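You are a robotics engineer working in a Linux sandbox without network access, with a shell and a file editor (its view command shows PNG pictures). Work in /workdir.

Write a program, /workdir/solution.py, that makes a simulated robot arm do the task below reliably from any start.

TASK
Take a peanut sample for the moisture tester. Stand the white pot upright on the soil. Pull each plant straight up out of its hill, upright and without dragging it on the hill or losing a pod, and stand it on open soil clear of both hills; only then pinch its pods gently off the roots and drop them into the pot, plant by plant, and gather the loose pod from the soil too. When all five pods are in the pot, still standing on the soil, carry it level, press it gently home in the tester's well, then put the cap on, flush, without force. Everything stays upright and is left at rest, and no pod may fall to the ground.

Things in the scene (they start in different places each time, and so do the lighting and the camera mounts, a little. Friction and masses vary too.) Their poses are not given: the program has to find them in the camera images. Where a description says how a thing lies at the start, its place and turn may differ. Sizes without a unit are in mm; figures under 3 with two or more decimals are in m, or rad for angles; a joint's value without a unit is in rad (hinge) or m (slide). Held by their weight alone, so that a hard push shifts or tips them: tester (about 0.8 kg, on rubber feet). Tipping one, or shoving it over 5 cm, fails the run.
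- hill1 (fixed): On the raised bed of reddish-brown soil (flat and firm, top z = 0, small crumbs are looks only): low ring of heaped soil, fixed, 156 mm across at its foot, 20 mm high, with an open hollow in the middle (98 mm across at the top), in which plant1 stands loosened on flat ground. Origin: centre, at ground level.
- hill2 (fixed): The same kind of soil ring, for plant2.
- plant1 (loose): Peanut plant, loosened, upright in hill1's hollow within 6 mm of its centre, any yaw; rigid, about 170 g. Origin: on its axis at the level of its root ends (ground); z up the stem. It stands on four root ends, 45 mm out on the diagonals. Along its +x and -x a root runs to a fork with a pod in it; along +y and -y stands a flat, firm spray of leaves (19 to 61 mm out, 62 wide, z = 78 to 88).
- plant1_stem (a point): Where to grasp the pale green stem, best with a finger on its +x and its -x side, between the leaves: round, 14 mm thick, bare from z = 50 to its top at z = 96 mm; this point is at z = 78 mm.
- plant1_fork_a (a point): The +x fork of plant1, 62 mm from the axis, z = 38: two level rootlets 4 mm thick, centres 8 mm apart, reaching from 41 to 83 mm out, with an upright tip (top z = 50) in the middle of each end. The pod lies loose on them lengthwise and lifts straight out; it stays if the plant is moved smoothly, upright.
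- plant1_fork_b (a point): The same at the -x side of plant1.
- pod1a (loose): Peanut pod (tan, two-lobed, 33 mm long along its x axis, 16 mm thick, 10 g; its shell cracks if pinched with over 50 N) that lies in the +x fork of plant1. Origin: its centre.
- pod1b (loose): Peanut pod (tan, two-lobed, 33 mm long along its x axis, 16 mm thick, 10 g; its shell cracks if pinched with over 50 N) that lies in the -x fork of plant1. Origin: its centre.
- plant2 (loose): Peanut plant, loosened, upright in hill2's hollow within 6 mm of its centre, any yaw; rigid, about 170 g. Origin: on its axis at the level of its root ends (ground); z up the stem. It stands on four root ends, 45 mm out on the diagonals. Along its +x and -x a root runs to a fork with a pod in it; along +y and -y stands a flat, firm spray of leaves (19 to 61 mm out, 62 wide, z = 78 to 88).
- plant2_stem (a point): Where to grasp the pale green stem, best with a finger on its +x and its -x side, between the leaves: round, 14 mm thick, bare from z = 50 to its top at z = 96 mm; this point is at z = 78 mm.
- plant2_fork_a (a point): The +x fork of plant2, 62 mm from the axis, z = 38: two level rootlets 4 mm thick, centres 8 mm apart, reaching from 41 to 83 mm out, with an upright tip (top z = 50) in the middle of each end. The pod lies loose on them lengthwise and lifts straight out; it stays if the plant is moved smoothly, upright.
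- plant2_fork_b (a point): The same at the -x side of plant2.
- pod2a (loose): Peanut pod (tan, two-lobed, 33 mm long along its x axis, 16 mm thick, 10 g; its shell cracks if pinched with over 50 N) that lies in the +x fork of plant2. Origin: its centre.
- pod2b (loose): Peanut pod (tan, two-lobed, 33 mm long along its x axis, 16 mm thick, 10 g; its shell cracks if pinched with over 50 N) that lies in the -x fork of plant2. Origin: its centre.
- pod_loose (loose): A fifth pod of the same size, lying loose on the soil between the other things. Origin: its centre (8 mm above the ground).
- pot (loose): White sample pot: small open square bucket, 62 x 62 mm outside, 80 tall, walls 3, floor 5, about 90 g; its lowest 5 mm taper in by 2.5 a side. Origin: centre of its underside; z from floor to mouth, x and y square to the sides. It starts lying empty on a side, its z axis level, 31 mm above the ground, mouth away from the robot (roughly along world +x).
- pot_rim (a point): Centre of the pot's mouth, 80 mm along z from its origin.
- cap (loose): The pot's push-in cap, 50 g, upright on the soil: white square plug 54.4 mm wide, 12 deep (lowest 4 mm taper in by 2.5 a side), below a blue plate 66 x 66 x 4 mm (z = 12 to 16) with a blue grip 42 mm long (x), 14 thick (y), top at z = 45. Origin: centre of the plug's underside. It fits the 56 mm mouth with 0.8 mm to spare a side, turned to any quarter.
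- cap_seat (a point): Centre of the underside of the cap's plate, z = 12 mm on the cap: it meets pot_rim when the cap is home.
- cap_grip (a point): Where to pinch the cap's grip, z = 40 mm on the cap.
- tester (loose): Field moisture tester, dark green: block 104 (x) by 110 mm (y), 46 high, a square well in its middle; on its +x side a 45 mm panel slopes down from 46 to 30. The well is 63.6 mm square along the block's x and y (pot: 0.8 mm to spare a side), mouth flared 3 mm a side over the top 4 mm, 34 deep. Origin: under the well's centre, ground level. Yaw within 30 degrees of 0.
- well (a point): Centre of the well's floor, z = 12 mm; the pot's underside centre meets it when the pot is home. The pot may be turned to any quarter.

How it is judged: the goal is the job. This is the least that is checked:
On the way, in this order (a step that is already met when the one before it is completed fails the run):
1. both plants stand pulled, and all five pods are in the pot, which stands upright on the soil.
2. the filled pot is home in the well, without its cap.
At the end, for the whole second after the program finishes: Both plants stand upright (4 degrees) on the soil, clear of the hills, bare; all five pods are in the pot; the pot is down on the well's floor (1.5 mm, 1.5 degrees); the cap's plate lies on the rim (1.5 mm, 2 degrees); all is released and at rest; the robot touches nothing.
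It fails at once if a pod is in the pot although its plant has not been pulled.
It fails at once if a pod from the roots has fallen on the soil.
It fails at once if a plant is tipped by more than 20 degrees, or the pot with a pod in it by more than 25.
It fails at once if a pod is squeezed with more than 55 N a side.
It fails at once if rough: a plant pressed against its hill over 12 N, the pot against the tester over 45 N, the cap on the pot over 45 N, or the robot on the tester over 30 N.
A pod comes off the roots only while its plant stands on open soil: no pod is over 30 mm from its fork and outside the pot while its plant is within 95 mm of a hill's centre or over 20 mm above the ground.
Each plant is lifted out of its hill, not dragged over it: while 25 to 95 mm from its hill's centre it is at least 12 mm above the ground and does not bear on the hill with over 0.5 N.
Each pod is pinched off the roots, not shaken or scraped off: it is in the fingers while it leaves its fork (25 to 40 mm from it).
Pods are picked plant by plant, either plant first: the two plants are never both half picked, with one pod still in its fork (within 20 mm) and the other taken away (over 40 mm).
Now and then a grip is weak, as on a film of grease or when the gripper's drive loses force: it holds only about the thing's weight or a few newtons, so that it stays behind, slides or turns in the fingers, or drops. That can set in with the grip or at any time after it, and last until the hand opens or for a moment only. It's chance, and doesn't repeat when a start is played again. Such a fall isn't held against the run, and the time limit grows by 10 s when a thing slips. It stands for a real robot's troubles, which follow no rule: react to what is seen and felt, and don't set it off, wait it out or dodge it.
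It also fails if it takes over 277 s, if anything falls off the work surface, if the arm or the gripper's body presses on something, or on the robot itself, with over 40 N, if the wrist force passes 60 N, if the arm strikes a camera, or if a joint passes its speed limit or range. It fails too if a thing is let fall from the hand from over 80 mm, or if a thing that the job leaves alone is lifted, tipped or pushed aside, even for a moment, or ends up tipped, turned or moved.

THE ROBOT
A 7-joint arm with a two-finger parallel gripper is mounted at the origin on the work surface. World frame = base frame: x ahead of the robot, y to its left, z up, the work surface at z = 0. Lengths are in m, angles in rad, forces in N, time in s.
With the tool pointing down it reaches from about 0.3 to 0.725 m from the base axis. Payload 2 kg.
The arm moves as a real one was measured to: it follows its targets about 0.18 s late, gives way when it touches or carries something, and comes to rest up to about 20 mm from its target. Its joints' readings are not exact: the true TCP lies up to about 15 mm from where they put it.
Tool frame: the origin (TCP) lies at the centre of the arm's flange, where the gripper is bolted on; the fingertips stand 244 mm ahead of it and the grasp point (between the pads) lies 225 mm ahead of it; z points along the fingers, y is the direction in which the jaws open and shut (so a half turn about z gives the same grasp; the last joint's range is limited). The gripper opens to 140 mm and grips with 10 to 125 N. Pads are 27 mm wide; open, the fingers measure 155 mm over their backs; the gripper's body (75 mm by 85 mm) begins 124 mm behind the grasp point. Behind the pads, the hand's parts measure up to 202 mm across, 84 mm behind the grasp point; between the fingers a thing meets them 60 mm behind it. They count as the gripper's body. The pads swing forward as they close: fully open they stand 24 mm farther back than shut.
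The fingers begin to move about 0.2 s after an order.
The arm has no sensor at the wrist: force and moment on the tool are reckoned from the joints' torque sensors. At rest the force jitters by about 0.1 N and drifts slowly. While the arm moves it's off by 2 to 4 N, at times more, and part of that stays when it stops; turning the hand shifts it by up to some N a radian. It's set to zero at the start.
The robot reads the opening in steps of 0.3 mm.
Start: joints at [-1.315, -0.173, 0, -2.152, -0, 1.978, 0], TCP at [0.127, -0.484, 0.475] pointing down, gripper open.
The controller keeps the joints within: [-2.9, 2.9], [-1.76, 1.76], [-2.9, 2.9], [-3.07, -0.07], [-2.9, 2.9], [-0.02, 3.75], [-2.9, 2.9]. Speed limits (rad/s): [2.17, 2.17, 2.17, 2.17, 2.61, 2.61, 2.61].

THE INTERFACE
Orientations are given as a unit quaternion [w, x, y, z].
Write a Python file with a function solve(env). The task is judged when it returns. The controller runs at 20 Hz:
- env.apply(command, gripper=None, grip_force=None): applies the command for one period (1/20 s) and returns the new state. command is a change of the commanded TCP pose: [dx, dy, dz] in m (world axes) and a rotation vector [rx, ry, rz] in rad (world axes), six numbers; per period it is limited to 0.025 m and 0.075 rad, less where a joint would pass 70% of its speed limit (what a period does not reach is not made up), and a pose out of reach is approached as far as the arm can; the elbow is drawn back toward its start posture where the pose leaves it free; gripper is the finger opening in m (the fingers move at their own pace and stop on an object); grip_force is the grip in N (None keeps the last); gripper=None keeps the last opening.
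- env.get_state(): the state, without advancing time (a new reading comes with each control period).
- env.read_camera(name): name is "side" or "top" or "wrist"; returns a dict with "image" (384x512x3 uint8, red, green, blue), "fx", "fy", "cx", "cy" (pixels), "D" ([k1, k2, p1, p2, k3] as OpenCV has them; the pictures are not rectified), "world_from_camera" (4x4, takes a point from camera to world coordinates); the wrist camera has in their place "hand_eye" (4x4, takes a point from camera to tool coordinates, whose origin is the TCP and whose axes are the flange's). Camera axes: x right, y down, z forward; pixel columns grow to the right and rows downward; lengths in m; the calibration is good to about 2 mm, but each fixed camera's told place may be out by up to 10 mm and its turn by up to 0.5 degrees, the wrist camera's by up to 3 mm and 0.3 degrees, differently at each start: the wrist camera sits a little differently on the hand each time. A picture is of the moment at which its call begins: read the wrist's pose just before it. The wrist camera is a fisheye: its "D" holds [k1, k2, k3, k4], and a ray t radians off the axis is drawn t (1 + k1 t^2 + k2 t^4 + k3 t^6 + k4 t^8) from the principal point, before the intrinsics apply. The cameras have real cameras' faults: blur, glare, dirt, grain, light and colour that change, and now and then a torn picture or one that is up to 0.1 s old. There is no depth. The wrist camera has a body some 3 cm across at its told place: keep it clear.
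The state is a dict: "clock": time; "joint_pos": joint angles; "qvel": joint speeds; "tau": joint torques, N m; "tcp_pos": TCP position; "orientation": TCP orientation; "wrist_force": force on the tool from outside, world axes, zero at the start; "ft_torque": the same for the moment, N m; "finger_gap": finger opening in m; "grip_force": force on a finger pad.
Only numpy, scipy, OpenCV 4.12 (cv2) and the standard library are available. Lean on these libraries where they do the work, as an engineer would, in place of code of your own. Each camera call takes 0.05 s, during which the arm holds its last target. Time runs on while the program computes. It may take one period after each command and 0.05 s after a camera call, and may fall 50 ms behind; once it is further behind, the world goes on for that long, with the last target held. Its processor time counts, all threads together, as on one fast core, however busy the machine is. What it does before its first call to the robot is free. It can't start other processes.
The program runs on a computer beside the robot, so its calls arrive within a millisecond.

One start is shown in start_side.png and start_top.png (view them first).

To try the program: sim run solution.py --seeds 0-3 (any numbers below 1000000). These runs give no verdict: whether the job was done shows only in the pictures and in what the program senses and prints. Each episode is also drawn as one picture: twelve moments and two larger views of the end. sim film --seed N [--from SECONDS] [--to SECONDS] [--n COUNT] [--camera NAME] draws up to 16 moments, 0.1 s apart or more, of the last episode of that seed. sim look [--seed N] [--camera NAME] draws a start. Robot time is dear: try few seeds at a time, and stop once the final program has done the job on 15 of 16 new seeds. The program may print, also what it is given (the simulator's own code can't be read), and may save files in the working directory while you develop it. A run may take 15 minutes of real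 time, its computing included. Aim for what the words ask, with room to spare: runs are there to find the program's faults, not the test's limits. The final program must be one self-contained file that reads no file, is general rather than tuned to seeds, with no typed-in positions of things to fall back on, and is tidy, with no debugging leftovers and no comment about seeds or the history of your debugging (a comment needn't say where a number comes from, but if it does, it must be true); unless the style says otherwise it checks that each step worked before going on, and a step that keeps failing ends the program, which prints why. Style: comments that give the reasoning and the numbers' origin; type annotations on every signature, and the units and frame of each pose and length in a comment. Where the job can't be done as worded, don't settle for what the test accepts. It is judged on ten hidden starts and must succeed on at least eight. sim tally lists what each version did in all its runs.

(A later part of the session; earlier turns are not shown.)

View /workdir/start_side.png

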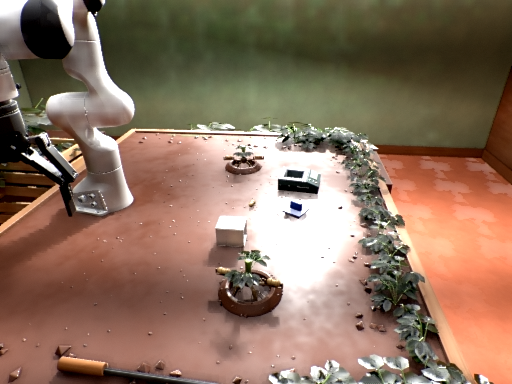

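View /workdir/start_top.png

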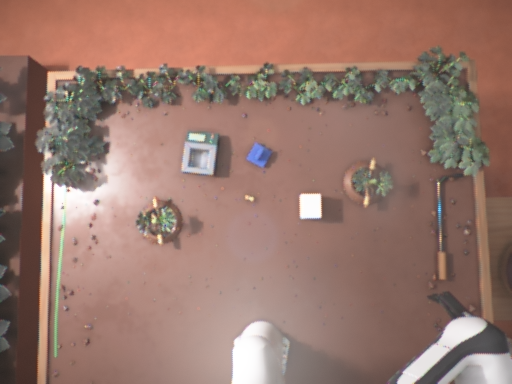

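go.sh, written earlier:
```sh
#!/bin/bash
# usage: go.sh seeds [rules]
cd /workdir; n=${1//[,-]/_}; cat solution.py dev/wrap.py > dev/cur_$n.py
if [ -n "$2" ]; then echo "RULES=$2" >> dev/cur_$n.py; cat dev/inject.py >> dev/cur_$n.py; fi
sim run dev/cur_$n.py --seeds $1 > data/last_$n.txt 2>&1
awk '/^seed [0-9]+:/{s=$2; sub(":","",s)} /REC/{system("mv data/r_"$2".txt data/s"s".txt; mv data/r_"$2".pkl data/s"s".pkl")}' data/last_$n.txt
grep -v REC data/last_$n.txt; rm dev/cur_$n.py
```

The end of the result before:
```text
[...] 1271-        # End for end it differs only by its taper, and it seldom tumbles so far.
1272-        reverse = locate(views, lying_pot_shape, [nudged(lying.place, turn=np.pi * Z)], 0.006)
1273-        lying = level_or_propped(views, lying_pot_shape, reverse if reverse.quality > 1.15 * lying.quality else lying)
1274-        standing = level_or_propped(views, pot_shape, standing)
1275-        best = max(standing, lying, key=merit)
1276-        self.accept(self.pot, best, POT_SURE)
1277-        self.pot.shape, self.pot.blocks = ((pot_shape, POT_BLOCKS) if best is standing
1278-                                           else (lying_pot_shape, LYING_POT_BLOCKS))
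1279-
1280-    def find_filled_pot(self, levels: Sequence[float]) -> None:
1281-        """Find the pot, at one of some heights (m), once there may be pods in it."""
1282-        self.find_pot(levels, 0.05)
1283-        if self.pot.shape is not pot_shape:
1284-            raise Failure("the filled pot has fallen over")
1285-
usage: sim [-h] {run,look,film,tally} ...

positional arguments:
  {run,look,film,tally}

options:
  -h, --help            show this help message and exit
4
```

```bash
cd /workdir && cat > dev/p22.py <<'EOF'
import sys; sys.path.insert(0,'dev')
from ed import Ed
e=Ed()
e.rep('"""A world pose moved straight up or down to z (m)."""','"""A pose moved along the outer z axis (in the world, straight up or down) to z (m)."""')
e.between('''        starts = [start for z in levels for start in turns(at_height(near''','''        self.accept(self.pot, best''','''        starts = [start for z in levels for start in turns(at_height(near, z), np.pi / 4, 0.12)]
        for window in (reach, 2 * reach):
            standing = level_or_propped(views, pot_shape, locate(views, pot_shape, starts, window, step=0.005))
            lying = locate(views, lying_pot_shape, turns(near, np.pi / 2, 0.12), window, step=0.005)
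            # End for end it differs only by its taper, and it seldom tumbles so far.
            reverse = locate(views, lying_pot_shape, [nudged(lying.place, turn=np.pi * Z)], 0.006)
            lying = level_or_propped(views, lying_pot_shape, reverse if reverse.quality > 1.15 * lying.quality else lying)
            best = max(standing, lying, key=merit)
            if best.quality > POT_SURE:
                break
''')
e.rep('Find the pot within reach (m) of where it was, lying,','Find the pot within about reach (m) of where it was: lying,')
e.rep('''        self.accept(thing, level_or_propped(views, thing.shape, locate(views, thing.shape, starts, reach, step=step)))
''','''        for window in (reach, 2 * reach):
            found = level_or_propped(views, thing.shape, locate(views, thing.shape, starts, window, step=step))
            if found.quality > SURE:
                break
        self.accept(thing, found)
''')
e.rep('Find a dropped thing within reach (m), in steps','Find a dropped thing within about reach (m), in steps')
e.rep('''            thing.place, thing.lost = self.arm.hand() @ load.place, True
            try:
''','''            thing.lost = True
            try:
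                self.arm.wait(0.3)  # if it has just dropped, the fingers take this long to shut
                self.feel()
''')
e.rep('''        self.arm.move(nudged(self.arm.goal, Z * min(0.0, margin - (self.arm.goal @ load.place)[2, 3])), 0.1)
''','''        excess = max(0.0, (self.arm.goal @ load.place)[2, 3] - margin)
        self.arm.move(nudged(self.arm.goal, -excess * Z), 0.1, watch=self.feel)
''')
e.save()
e=Ed('dev/inject.py')
e.rep("        if s.left>0:","        if s.left<0:\n            if gripper>0: s.left=0\n            else: grip_force=10.\n        if s.left>0:")
e.save()
EOF
python3 dev/p22.py && python3 -c "import solution"
(dev/go.sh 3 "[('lying',1,2.0,6)]" > data/o3.txt &  dev/go.sh 4 "[('plant',1,2.3,6),('plant',2,0.1,-1),('cap',1,3.2,6)]" > data/o4.txt & dev/go.sh 6 "[('lying',1,3.5,6),('pot',1,0.3,-1)]" > data/o6.txt & wait); cat data/o3.txt data/o4.txt data/o6.txt
```

```text
seed 3: ran (152.44 s, 10.99 s of it while the program computed)
  peaks (forces smoothed over 0.04 s; joint_speed as a share of its limit): {'wrist_N': 11.93, 'joint_speed': 0.51}
  printed:
    INJECT lying 24.2
    24.8 s: setback: the pot slipped out of the fingers
    44.5 s: done: stand the pot up
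    57.4 s: done: pull plant 1
    67.0 s: done: pick pod 1 of plant 1
    76.5 s: done: pick pod 2 of plant 1
    85.7 s: done: gather the loose pod
    99.8 s: done: pull plant 2
    105.0 s: the grip on the pod is weak; taking hold again
    110.6 s: done: pick pod 1 of plant 2
    119.6 s: done: pick pod 2 of plant 2
    137.2 s: done: put the pot in the tester
    151.0 s: done: put the cap on
    wall 737 {'cam': 142, 'ncam': 172, 'app': 526}
seed 3 drawn, picture: /workdir/pics/film_20_3.png
1 run
seed 4: ran (194.75 s, 12.5 s of it while the program computed)
  peaks (forces smoothed over 0.04 s; joint_speed as a share of its limit): {'wrist_N': 11.94, 'joint_speed': 0.61}
  printed:
    37.5 s: done: stand the pot up
    INJECT plant 46.7
    47.3 s: plant 2 has slid far down the fingers
    53.0 s: done: pull plant 2
    63.5 s: done: pick pod 1 of plant 2
    80.4 s: setback: the fingers closed to 21 mm on the pod
    96.6 s: done: pick pod 2 of plant 2
    107.4 s: done: gather the loose pod
    INJECT plant 114.1
    121.5 s: done: pull plant 1
    131.3 s: done: pick pod 1 of plant 1
    146.8 s: done: pick pod 2 of plant 1
    162.4 s: done: put the pot in the tester
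    INJECT cap 172.1
    172.6 s: setback: the cap has shifted in the fingers
    173.2 s: setback: the cap slipped out of the fingers
    193.2 s: done: put the cap on
    wall 856 {'cam': 148, 'ncam': 191, 'app': 628}
seed 4 drawn, picture: /workdir/pics/film_21_4.png
1 run
seed 6: ran (152.22 s, 10.12 s of it while the program computed)
  peaks (forces smoothed over 0.04 s; joint_speed as a share of its limit): {'wrist_N': 12.89, 'joint_speed': 0.53}
  printed:
    42.3 s: done: stand the pot up
    56.5 s: done: pull plant 2
    66.5 s: done: pick pod 1 of plant 2
    76.9 s: done: pick pod 2 of plant 2
    86.5 s: done: gather the loose pod
    99.1 s: done: pull plant 1
    108.9 s: done: pick pod 1 of plant 1
    118.6 s: done: pick pod 2 of plant 1
    INJECT pot 126.1
    136.6 s: done: put the pot in the tester
    150.7 s: done: put the cap on
    wall 749 {'cam': 144, 'ncam': 155, 'app': 544}
seed 6 drawn, picture: /workdir/pics/film_22_6.png
1 run
```

```bash
cd /workdir && awk '$1>44 && $1<150' data/s4.txt | cut -c1-120 | awk '!/slide/ || ($1<53 || ($1>113&&$1<117))'; echo; awk '$1>124 && $1<129' data/s6.txt;  awk '$1>19 && $1<45' data/s3.txt; python3 dev/show.py 4 53 147 24; python3 dev/ends.py 3 4 6
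```

View /workdir/m0.png

View /workdir/m1.png

```text
  44.2 close gap 11.7 F 48.6 [ 0.6  0.1 -0.6] [-0.5 -0.3 -0.1]
  44.2 grasp plant 2 held [-0.8 -0.  77.4] y89.9 t0.6
  44.7     slide v11 0.27 best 0 0.27 gap 11.7 F 49
  45.0     slide v12 0.28 best 0 0.28 gap 11.7 F 49
  45.3     slide v13 0.27 best 0 0.27 gap 11.7 F 49
  45.7     slide v14 0.27 best 0 0.27 gap 11.7 F 49
  46.0     slide v15 0.27 best 0 0.27 gap 11.7 F 49
  46.3     slide v16 0.27 best 0 0.27 gap 11.7 F 49
  46.6     slide v17 0.26 best 0 0.26 gap 11.7 F 49
  46.7 ## INJECT plant 46.7
  46.9     slide v18 0.26 best 0 0.26 gap 11.7 F 49
  47.2     slide v19 0.10 best 4 0.14 gap 18.4 F 0
  47.3     slide v20 0.08 best 0 0.08 gap 17.6 F 0
  47.3 ## 47.3 s: plant 2 has slid far down the fingers
  51.8 press 1.1s thing [362.8 261.7  -4.3] y-69.2 t0.4
  53.0 ## 53.0 s: done: pull plant 2
  55.0   locate plant_shape v[21] [363.7 266.8   0. ] y-75.0 t0.0 q0.47 cpu0.54
  55.0   locate plant_shape v[21] [363.7 266.9   0. ] y-74.2 t0.0 q0.48 cpu0.09
  55.0   refine pod_shape [379.9 207.7  47. ] y-74.1 t0.0 q0.81
  55.0   refine pod_shape [380.2 207.6  47. ] y-74.2 t0.0 q0.84
  55.0   refine pod_shape [380.  207.6  47. ] y-74.1 t0.0 q0.81
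  57.2 settle() 0.40s [-0.1 -0.8  0.6] [-0.2  0.2 -0.1]
  58.1 close gap 14.2 F 14.5 [-0.1 -0.7  0.6] [-0.1  0.2 -0.1]
  58.1 grasp pod held [-0.7 -0.  11.6] y-0.1 t0.3
  61.5   locate pot_shape v[22] [ 540.3 -243.6    0. ] y8.8 t0.0 q0.57 cpu0.45
  63.5 ## 63.5 s: done: pick pod 1 of plant 2
  66.2   locate plant_shape v[23] [362.5 273.3   0. ] y-74.7 t0.0 q0.51 cpu0.58
  66.2   locate plant_shape v[23] [360.3 276.4   0. ] y-77.0 t0.0 q0.42 cpu0.11
  66.2   refine pod_shape [346.  333.4  47. ] y-74.7 t0.0 q0.56
  66.2   refine pod_shape [346.1 333.1  47. ] y-74.7 t0.0 q0.55
  66.2   refine pod_shape [346.8 330.9  47. ] y-74.7 t0.0 q0.39
  68.5 settle() 0.55s [ 0.3 -0.9  0.1] [-0.2  0.2 -0. ]
  69.4 close gap 0.0 F 2.1 [ 0.5 -1.   0.1] [-0.3  0.1  0. ]
  75.2   locate pod_shape v[-1, -1] [393.  353.6   8. ] y95.3 t0.0 q0.73 cpu1.08
  75.2   locate pod_shape v[-1] [409.5 252.9   8. ] y59.3 t0.0 q0.53 cpu0.11
  75.2   locate pod_shape v[-1] [366.3 198.9   8. ] y96.1 t0.0 q0.48 cpu0.12
  75.2   locate pod_shape v[-1] [331.2 235.2   8. ] y-45.4 t0.0 q0.17 cpu0.12
  77.1   locate pod_shape v[26] [392.1 354.1   8. ] y89.9 t0.0 q0.76 cpu0.53
  79.5 settle() 0.45s [0.2 0.5 0.1] [-0.  -0.   0.2]
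  80.4 close gap 20.9 F 14.8 [0.2 0.5 0.1] [-0.  -0.   0.2]
  80.4 ## 80.4 s: setback: the fingers closed to 21 mm on the pod
  85.4   locate pod_shape v[-1] [400.6 249.5   8. ] y56.3 t0.0 q0.56 cpu0.58
  85.4   locate pod_shape v[-1, -1] [392.5 354.1   8. ] y66.1 t0.0 q0.62 cpu0.66
  85.4   locate pod_shape v[-1] [327.7 225.8   8. ] y-51.1 t0.0 q0.19 cpu0.09
  85.4   locate pod_shape v[-1] [362.2 196.9   8. ] y94.7 t0.0 q0.46 cpu0.10
  87.1   locate pod_shape v[29] [393.1 353.8   8. ] y66.6 t0.0 q0.71 cpu0.58
  89.5 settle() 0.45s [ 0.3  0.3 -0. ] [-0.1 -0.  -0. ]
  90.4 close gap 14.2 F 14.9 [ 0.3  0.3 -0. ] [-0.1 -0.  -0. ]
  90.4 grasp pod held [-0.4 -0.  13.5] y-0.0 t0.1
  94.5   locate pot_shape v[30] [ 540.5 -243.4    0. ] y8.8 t0.0 q0.53 cpu0.50
  96.6 ## 96.6 s: done: pick pod 2 of plant 2
  98.7   locate pod_shape v[31] [546.6  95.5   8. ] y-39.3 t0.0 q0.78 cpu0.56
 101.1 settle() 0.55s [ 0.7 -0.4 -0.1] [ 0.   0.1 -0.1]
 102.0 close gap 14.2 F 14.9 [ 0.8 -1.1 -0.2] [-0.1  0.  -0.1]
 102.0 grasp loose pod held [-1.3 -0.  13.3] y-0.1 t0.1
 105.3   locate pot_shape v[32] [ 540.5 -243.6    0. ] y9.1 t0.0 q0.61 cpu0.52
 107.4 ## 107.4 s: done: gather the loose pod
 107.4 plan_plant [500.  80.  38.] y-37.2 t0.0 cpu0.01
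 110.6   locate plant_shape v[33] [556.8 265.1   0. ] y-38.2 t0.0 q0.51 cpu0.57
 112.8 settle() 0.60s [ 0.5 -0.1 -0.7] [-0.1  0.1 -0.1]
 113.9 close gap 11.7 F 48.6 [ 0.2  0.1 -1. ] [-0.4 -0.  -0.3]
 113.9 grasp plant 1 held [ 0.1 -0.  77. ] y89.7 t0.4
 114.1 ## INJECT plant 114.1
 114.3     slide v35 0.37 best 0 0.37 gap 11.7 F 48
 114.6     slide v36 0.36 best 0 0.36 gap 11.7 F 48
 114.9     slide v37 0.35 best 0 0.35 gap 11.7 F 48
 115.4     slide v38 0.36 best 0 0.36 gap 11.7 F 48
 115.7     slide v39 0.36 best 0 0.36 gap 11.7 F 48
 116.0     slide v40 0.35 best 0 0.35 gap 11.7 F 48
 116.3     slide v41 0.34 best 0 0.34 gap 11.7 F 48
 116.6     slide v42 0.35 best 0 0.35 gap 11.7 F 48
 116.9     slide v43 0.36 best 0 0.36 gap 11.7 F 48
 120.4 press 0.8s thing [501.5  80.5  -0.1] y-37.3 t0.1
 121.5 ## 121.5 s: done: pull plant 1
 123.6   locate plant_shape v[50] [500.6  80.9   0. ] y-37.5 t0.0 q0.49 cpu0.60
 123.6   locate plant_shape v[50] [500.3  81.1   0. ] y-36.8 t0.0 q0.53 cpu0.12
 123.6   refine pod_shape [550.2  43.9  47. ] y-36.8 t0.0 q0.62
 123.6   refine pod_shape [550.2  43.9  47. ] y-36.8 t0.0 q0.62
 123.6   refine pod_shape [550.4  43.7  47. ] y-36.8 t0.0 q0.62
 125.7 settle() 0.40s [0.7 0.4 0.1] [-0.2  0.1  0. ]
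 126.6 close gap 14.2 F 14.5 [0.7 0.4 0.1] [-0.1  0.1 -0. ]
 126.6 grasp pod held [-0.3 -0.  11.1] y-0.0 t0.2
 129.2   locate pot_shape v[51] [ 540.4 -243.5    0. ] y9.1 t0.0 q0.57 cpu0.46
 131.3 ## 131.3 s: done: pick pod 1 of plant 1
 133.4   locate plant_shape v[52] [500.5  80.1   0. ] y-37.7 t0.0 q0.40 cpu0.57
 133.4   locate plant_shape v[52] [490.1  90.7   0. ] y-37.0 t0.0 q0.34 cpu0.11
 133.4   locate plant_shape v[52] [512.6  98.9   0. ] y-20.2 t0.0 q0.32 cpu0.22
 133.4   locate plant_shape v[52] [498.2 103.6   0. ] y-21.6 t0.0 q0.33 cpu0.20
 136.4   locate plant_shape v[53] [501.3  80.5   0. ] y-37.2 t0.0 q0.63 cpu0.70
 136.4   locate plant_shape v[53] [501.4  80.5   0. ] y-37.2 t0.0 q0.66 cpu0.17
 136.4   locate plant_shape v[52, 53] [501.3  80.4   0. ] y-37.1 t0.0 q0.55 cpu0.36
 136.4   locate plant_shape v[52, 53] [501.5  80.6   0. ] y-37.6 t0.0 q0.58 cpu0.38
 136.4   refine pod_shape [452.  119.4  47. ] y-37.3 t0.0 q0.49
 136.4   refine pod_shape [451.7 118.3  47. ] y-37.3 t0.0 q0.43
 136.4   refine pod_shape [451.7 118.4  47. ] y-37.3 t0.0 q0.44
 141.0 settle() 0.75s [ 0.5 -0.5  0.6] [-0.   0.  -0.1]
 141.9 close gap 14.2 F 14.5 [ 0.6 -0.6  0.6] [-0.   0.  -0.1]
 141.9 grasp pod held [-0.8 -0.  11.6] y-0.1 t0.0
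 144.7   locate pot_shape v[54] [ 540.4 -243.5    0. ] y8.9 t0.0 q0.58 cpu0.51
 146.8 ## 146.8 s: done: pick pod 2 of plant 1
 148.4   locate tester_shape v[55] [ 555.6 -396.4    0. ] y2.6 t0.0 q0.73 cpu0.58

 124.7 settle() 0.45s [-0.2  0.3  0.2] [-0. -0.  0.]
 125.7 close gap 60.8 F 42.4 [0.1 0.8 0.6] [-0.1 -0.1  0.1]
 125.7 grasp pot held [-0.7 -0.  62.6] y0.1 t0.1
 126.1     slide v57 0.36 best 0 0.36 gap 60.8 F 42
 126.1 ## INJECT pot 126.1
 126.4     slide v58 0.35 best 0 0.35 gap 60.8 F 42
 126.7     slide v59 0.37 best 0 0.37 gap 60.8 F 42
 127.0     slide v60 0.34 best 0 0.34 gap 60.8 F 42
 127.5     slide v61 0.32 best 0 0.32 gap 60.8 F 42
 127.8     slide v62 0.31 best 0 0.31 gap 60.8 F 42
 128.1     slide v63 0.32 best 0 0.32 gap 60.8 F 42
 128.4     slide v64 0.31 best 0 0.31 gap 60.8 F 42
 128.7     slide v65 0.33 best 0 0.33 gap 60.8 F 42
  21.3 settle() 0.30s [ 1.3  0.7 -0.8] [0.1 0.  0.1]
  22.2 close gap 61.4 F 40.5 [ 1.5  0.7 -0.6] [ 0.1 -0.   0.1]
  22.2 grasp pot held [15.9 -0.  28.5] y0.1 t35.5
  24.2 ## INJECT lying 24.2
  24.8 ## 24.8 s: setback: the pot slipped out of the fingers
  30.1   locate pot_shape v[8, 9] [528.4  11.9   0. ] y38.5 t0.0 q0.32 cpu2.59
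  30.1   locate pot_shape v[8, 9] [504.7  -4.2  10.2] y33.8 t23.0 q0.85 cpu0.64
  30.1   locate lying_pot_shape v[8, 9] [532.4   8.5   0. ] y124.0 t0.0 q0.37 cpu2.86
  30.1   locate lying_pot_shape v[8, 9] [529.5  12.8   0. ] y-55.8 t0.0 q0.33 cpu0.05
  30.1   locate lying_pot_shape v[8, 9] [528.8   2.5  10.6] y124.1 t6.9 q0.48 cpu0.57
  33.2   locate pot_shape v[10] [504.6  -3.2  10.1] y34.1 t22.8 q0.88 cpu0.55
  36.6 settle() 0.70s [ 1.  -0.1 -0.5] [-0.  -0.   0.2]
  37.5 close gap 60.8 F 41.6 [ 1.2 -0.3 -0. ] [-0.3 -0.1  0.2]
  37.5 grasp pot held [-0.7 -0.  62.3] y0.1 t0.3
  38.0     slide v12 0.43 best 0 0.43 gap 60.8 F 42
  38.3     slide v13 0.39 best 0 0.39 gap 60.8 F 41
  38.6     slide v14 0.34 best 0 0.34 gap 60.8 F 41
  38.9     slide v15 0.26 best 0 0.26 gap 60.8 F 41
  39.6     slide v16 0.22 best 0 0.22 gap 60.8 F 41
  39.9     slide v17 0.22 best 0 0.22 gap 60.8 F 41
  40.2     slide v18 0.21 best 0 0.21 gap 60.8 F 41
  40.5     slide v19 0.18 best 0 0.18 gap 60.8 F 41
  40.8     slide v20 0.21 best 0 0.21 gap 60.8 F 41
  41.1     slide v21 0.18 best 0 0.18 gap 60.8 F 41
  41.5     slide v22 0.18 best 0 0.18 gap 60.8 F 41
  43.3 press 0.9s thing [541.1 -60.   -0.6] y34.1 t0.1
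  44.5 ## 44.5 s: done: stand the pot up
  44.5 plan_plant [440. 160.  38.] y40.3 t0.0 cpu0.01
```

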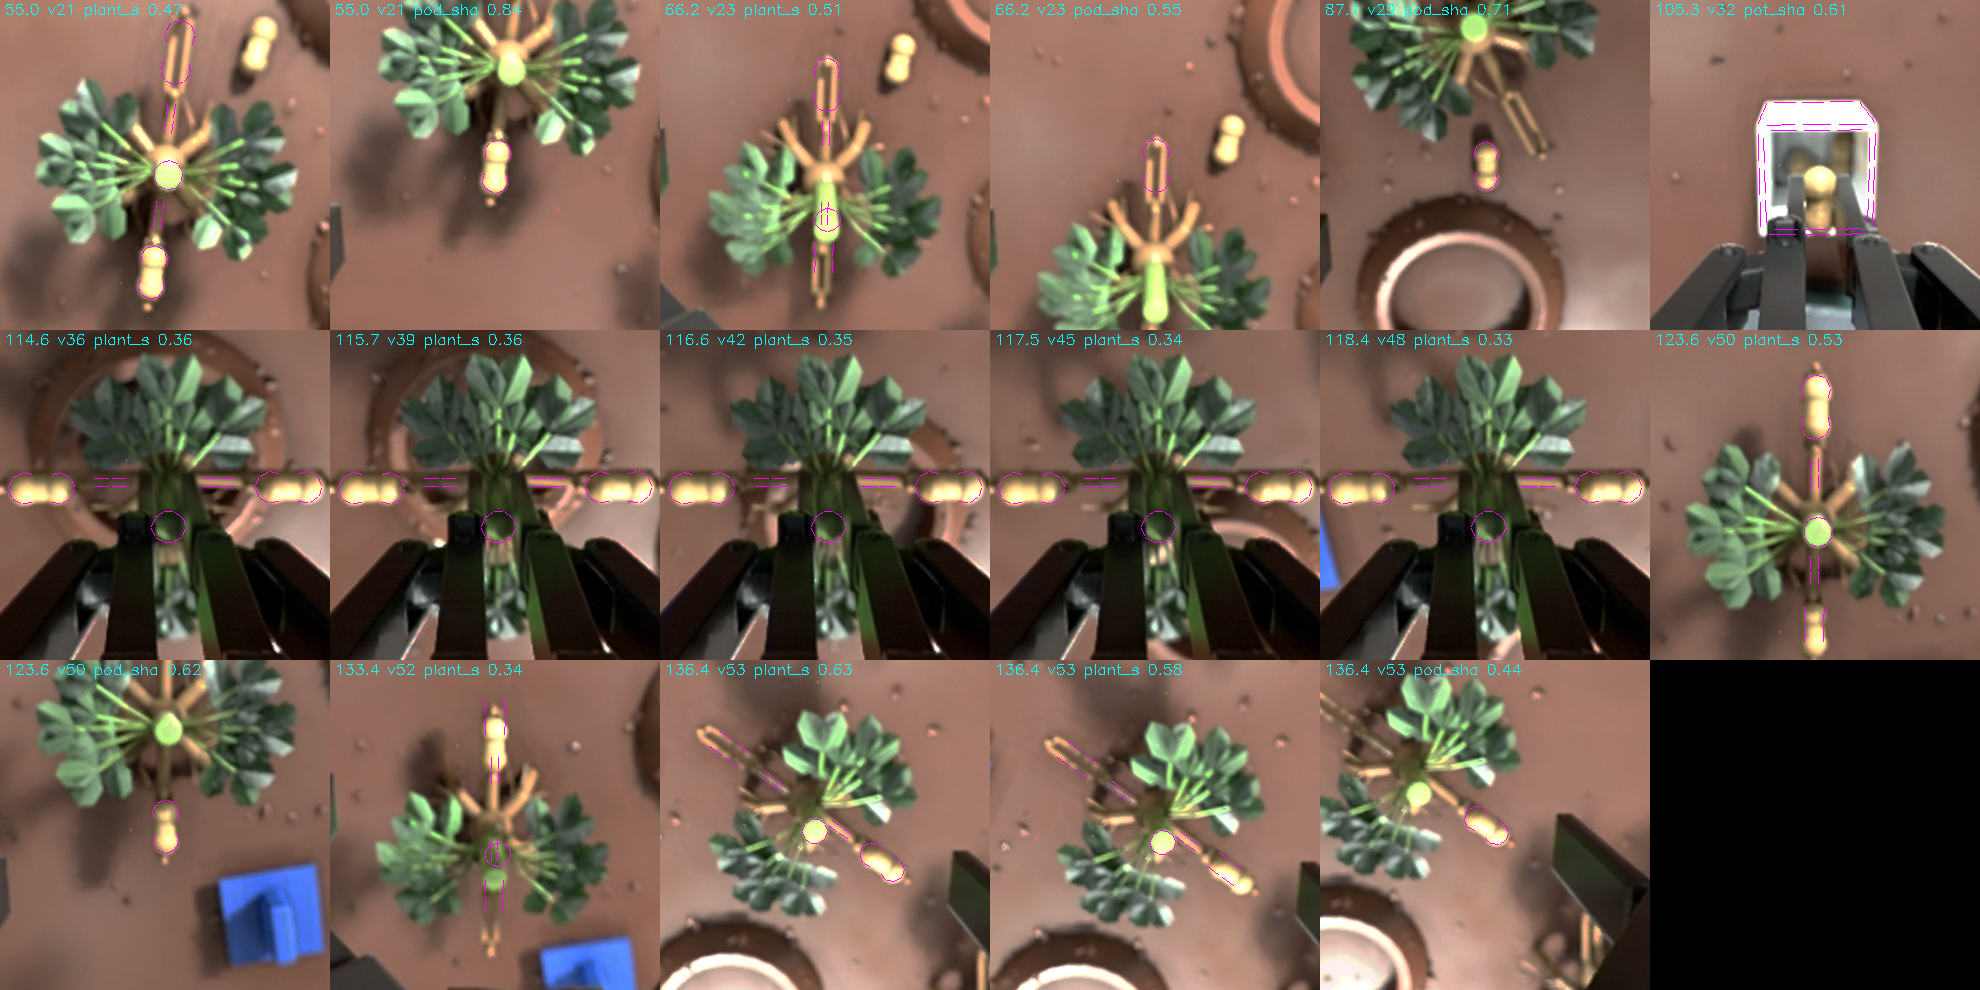

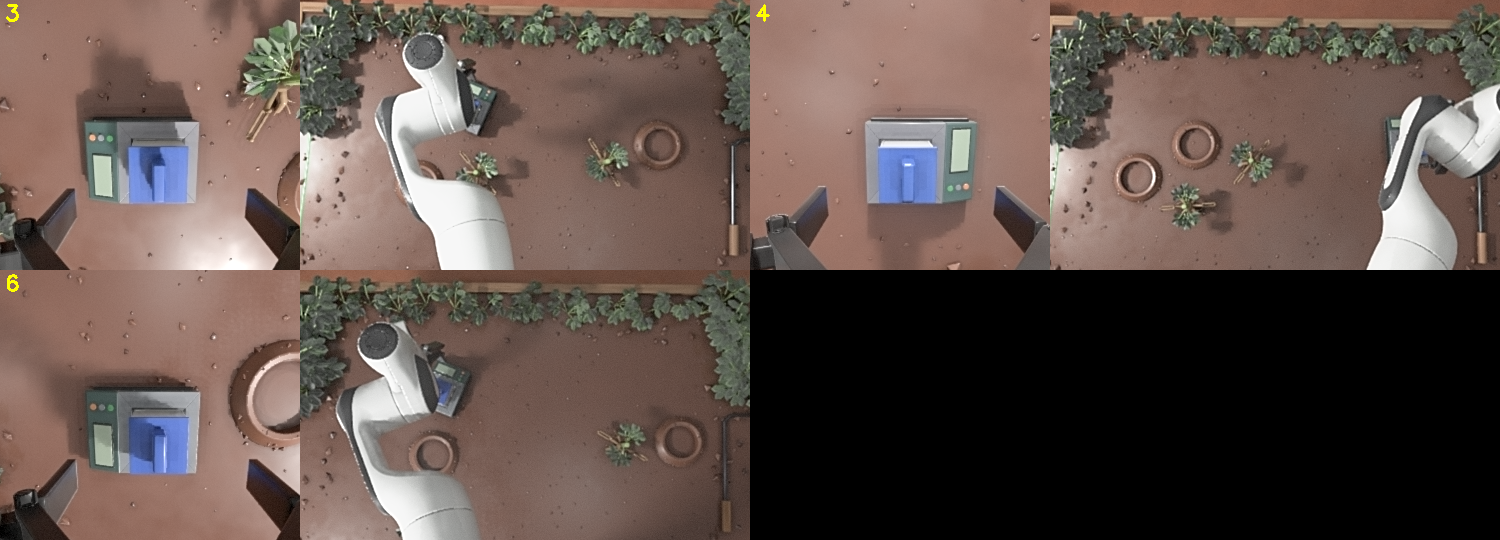

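```bash
cd /workdir && sim film --seed 4 --from 46.7 --to 52.2 --n 16 --camera wrist
```

```text
picture: /workdir/pics/part_1_4.png
```

View /workdir/pics/part_1_4.png

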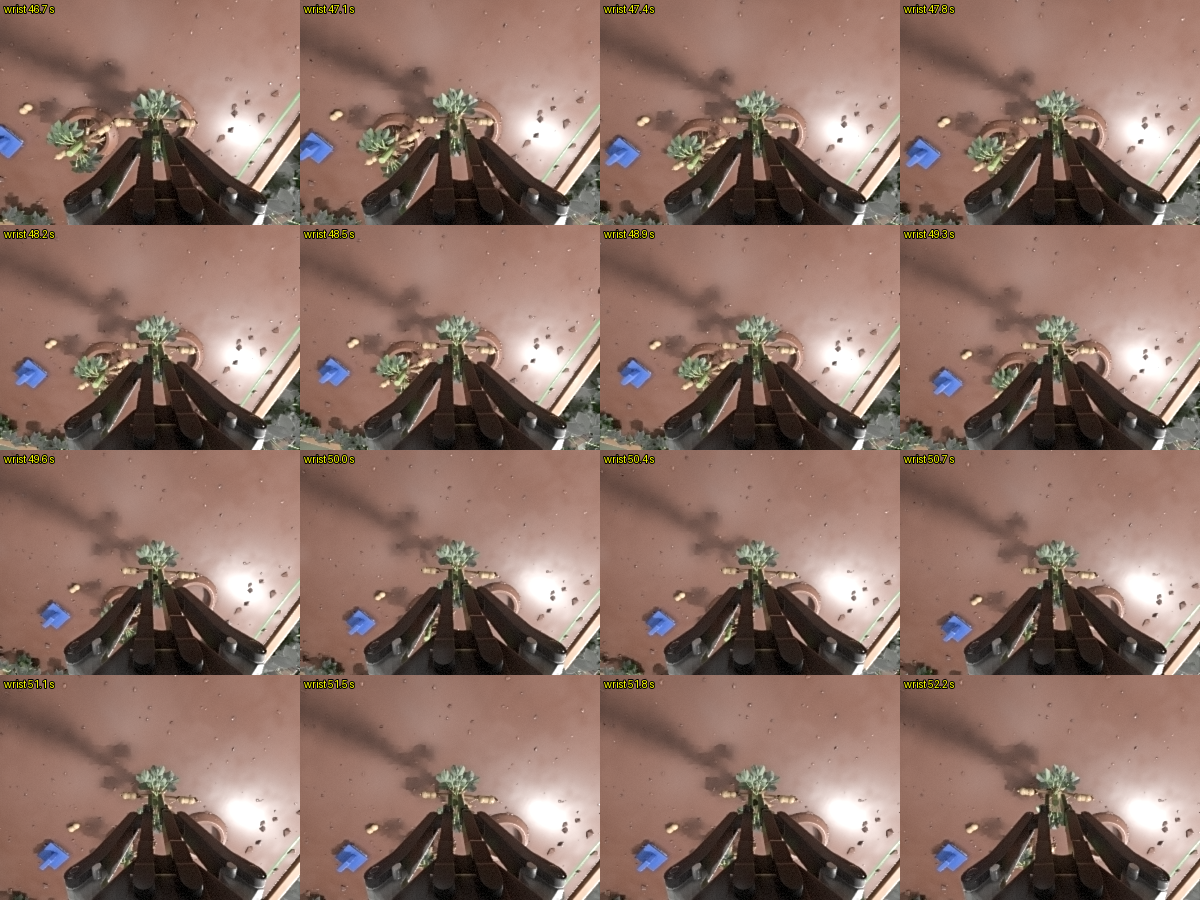

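```bash
cd /workdir && sim film --seed 4 --from 51.4 --to 52.5 --n 12 --camera wrist; python3 - <<'EOF'
import sys; sys.path[:0]=['.','dev']
from show import *
R=load(4)
for s,g,o in R['steps']:
    if 50.4<s['clock']<52.6: print('%.2f z%.1f goal%.1f gap%.1f o%.1f F%.1f'%(s['clock'],(s['tcp_pos'][2]-.225)*1e3,g[2,3]*1e3,s['finger_gap']*1e3,o*1e3,s['grip_force']),np.round(s['wrist_force'],1),np.round(s['tcp_pos'][:2]*1e3,1))
im=cv2.imread('pics/part_2_4.png'); print(im.shape)
h,w=im.shape[0]//3,im.shape[1]//4
ims=[cv2.resize(im[r*h+int(h*.35):r*h+int(h*.75),c*w+int(w*.33):c*w+int(w*.8)],None,fx=3,fy=3,interpolation=cv2.INTER_CUBIC) for r in range(3) for c in range(4)]
cv2.imwrite('m0.png',np.vstack([np.hstack(ims[i:i+4]) for i in (0,4,8)]))
EOF
```

View /workdir/m0.png

```text
picture: /workdir/pics/part_2_4.png
50.42 z150.5 goal137.9 gap10.0 o0.0 F47.1 [ 4.3  0.7 -3. ] [361.1 260.1]
50.48 z148.4 goal133.4 gap10.0 o0.0 F47.1 [ 5.   0.4 -2.6] [360.8 259.7]
50.52 z145.5 goal129.5 gap10.0 o0.0 F47.1 [ 4.1 -0.2 -1.4] [360.5 259.4]
50.58 z142.0 goal126.4 gap10.0 o0.0 F47.1 [ 3.4  1.1 -1.9] [360.1 259.1]
50.62 z137.8 goal123.9 gap10.0 o0.0 F47.1 [ 4.6 -0.1 -2.4] [359.8 259. ]
50.67 z133.5 goal122.2 gap10.0 o0.0 F47.1 [ 4.4  0.3 -1.6] [359.5 258.8]
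50.73 z129.2 goal121.2 gap10.0 o0.0 F47.1 [ 2.8 -0.  -3. ] [359.3 258.7]
50.77 z125.4 goal120.9 gap10.0 o0.0 F47.1 [ 4.   0.4 -2.8] [359.3 258.7]
50.83 z122.6 goal119.4 gap10.0 o0.0 F47.1 [ 6.3 -0.2 -3.5] [359.6 258.9]
50.88 z121.0 goal117.9 gap10.0 o0.0 F47.1 [ 5.3  0.1 -4.1] [359.7 259. ]
50.92 z120.6 goal116.4 gap10.0 o0.0 F47.1 [ 4.7  0.4 -3.5] [359.7 259. ]
50.98 z120.7 goal114.9 gap10.0 o0.0 F47.1 [ 5.5 -0.4 -2.7] [359.8 259.1]
51.02 z120.5 goal114.7 gap10.0 o0.0 F47.1 [ 5.6 -0.1 -1.5] [360.2 259.4]
51.08 z119.8 goal114.5 gap10.0 o0.0 F47.1 [ 5.4  0.5 -1.8] [360.6 259.7]
51.12 z118.6 goal113.8 gap10.0 o0.0 F47.1 [ 5.6  1.1 -1.9] [360.9 259.9]
51.17 z117.1 goal112.5 gap10.0 o0.0 F47.1 [ 5.7  1.3 -2. ] [361.1 259.9]
51.23 z115.5 goal111.0 gap10.0 o0.0 F47.1 [ 5.9  1.3 -3.8] [361.  259.7]
51.27 z114.3 goal109.5 gap10.0 o0.0 F47.1 [ 4.4  0.7 -1.5] [360.5 259.4]
51.33 z113.3 goal108.3 gap10.0 o0.0 F47.1 [ 3.8  0.1 -1.4] [360. 259.]
51.38 z112.3 goal107.2 gap10.0 o0.0 F47.1 [ 3.4  0.  -1.1] [359.6 258.9]
51.42 z111.5 goal106.3 gap10.0 o0.0 F47.4 [4.9 0.3 1. ] [359.7 259. ]
51.48 z111.1 goal105.4 gap10.0 o0.0 F47.1 [4.4 1.3 1.6] [360.1 259.4]
51.52 z110.9 goal105.1 gap10.0 o0.0 F47.1 [ 4.  -0.1  1.2] [360.5 259.5]
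51.58 z110.7 goal104.9 gap10.0 o0.0 F47.1 [ 5.1 -0.6  1.8] [360.8 259.4]
51.62 z110.6 goal110.7 gap10.0 o0.0 F47.3 [ 5.5 -0.   2.7] [361.  259.4]
51.67 z110.5 goal110.5 gap10.0 o0.0 F47.1 [ 5.8 -0.1  1.9] [361.  259.6]
51.73 z110.7 goal110.5 gap10.0 o0.0 F47.0 [ 5.  -0.8 -0.1] [361.  259.6]
51.77 z110.7 goal110.6 gap10.0 o0.0 F47.0 [ 4.9 -0.7 -0.2] [361.  259.6]
51.83 z110.7 goal110.6 gap10.0 o0.0 F47.0 [ 4.9 -0.8 -0.2] [361.  259.6]
51.88 z110.7 goal110.6 gap10.0 o14.0 F47.0 [ 4.9 -0.7 -0.1] [361.  259.6]
51.92 z110.7 goal110.6 gap10.0 o14.0 F47.0 [ 4.9 -0.7 -0.1] [361.  259.6]
51.98 z110.7 goal110.6 gap10.0 o14.0 F47.0 [ 5.  -0.5 -0.2] [361.  259.5]
52.02 z110.7 goal110.6 gap10.0 o40.0 F47.0 [ 4.9 -0.6 -0.2] [361.  259.5]
52.08 z110.7 goal110.6 gap14.0 o40.0 F5.6 [ 5.3 -0.3  0.2] [361.  259.5]
52.12 z110.7 goal110.6 gap14.0 o40.0 F3.8 [ 4.5 -0.3 -2.4] [361.  259.6]
52.17 z110.7 goal110.6 gap14.0 o40.0 F2.1 [ 4.9  0.1 -1.9] [361.  259.6]
52.23 z110.7 goal110.6 gap24.0 o40.0 F0.0 [4.3 0.5 0.5] [360.9 259.7]
52.27 z110.7 goal110.6 gap36.5 o40.0 F0.0 [ 4.4 -0.1  0.7] [360.9 259.7]
52.33 z110.7 goal110.6 gap39.9 o40.0 F0.0 [ 4.1 -0.4 -0.2] [360.9 259.7]
52.38 z110.7 goal110.6 gap39.9 o40.0 F0.0 [ 3.9 -0.3  0.5] [360.9 259.7]
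52.42 z110.7 goal112.1 gap39.9 o40.0 F0.0 [4.8 0.3 0.5] [360.9 259.7]
52.48 z110.7 goal114.9 gap39.9 o40.0 F0.0 [ 4.3 -0.1  0.2] [360.9 259.7]
52.52 z111.0 goal119.2 gap39.9 o40.0 F0.0 [ 4.1 -0.4 -1. ] [360.9 259.7]
52.58 z111.8 goal124.9 gap39.9 o40.0 F0.0 [3.7 0.1 0.1] [360.9 259.7]
(675, 1200, 3)
```

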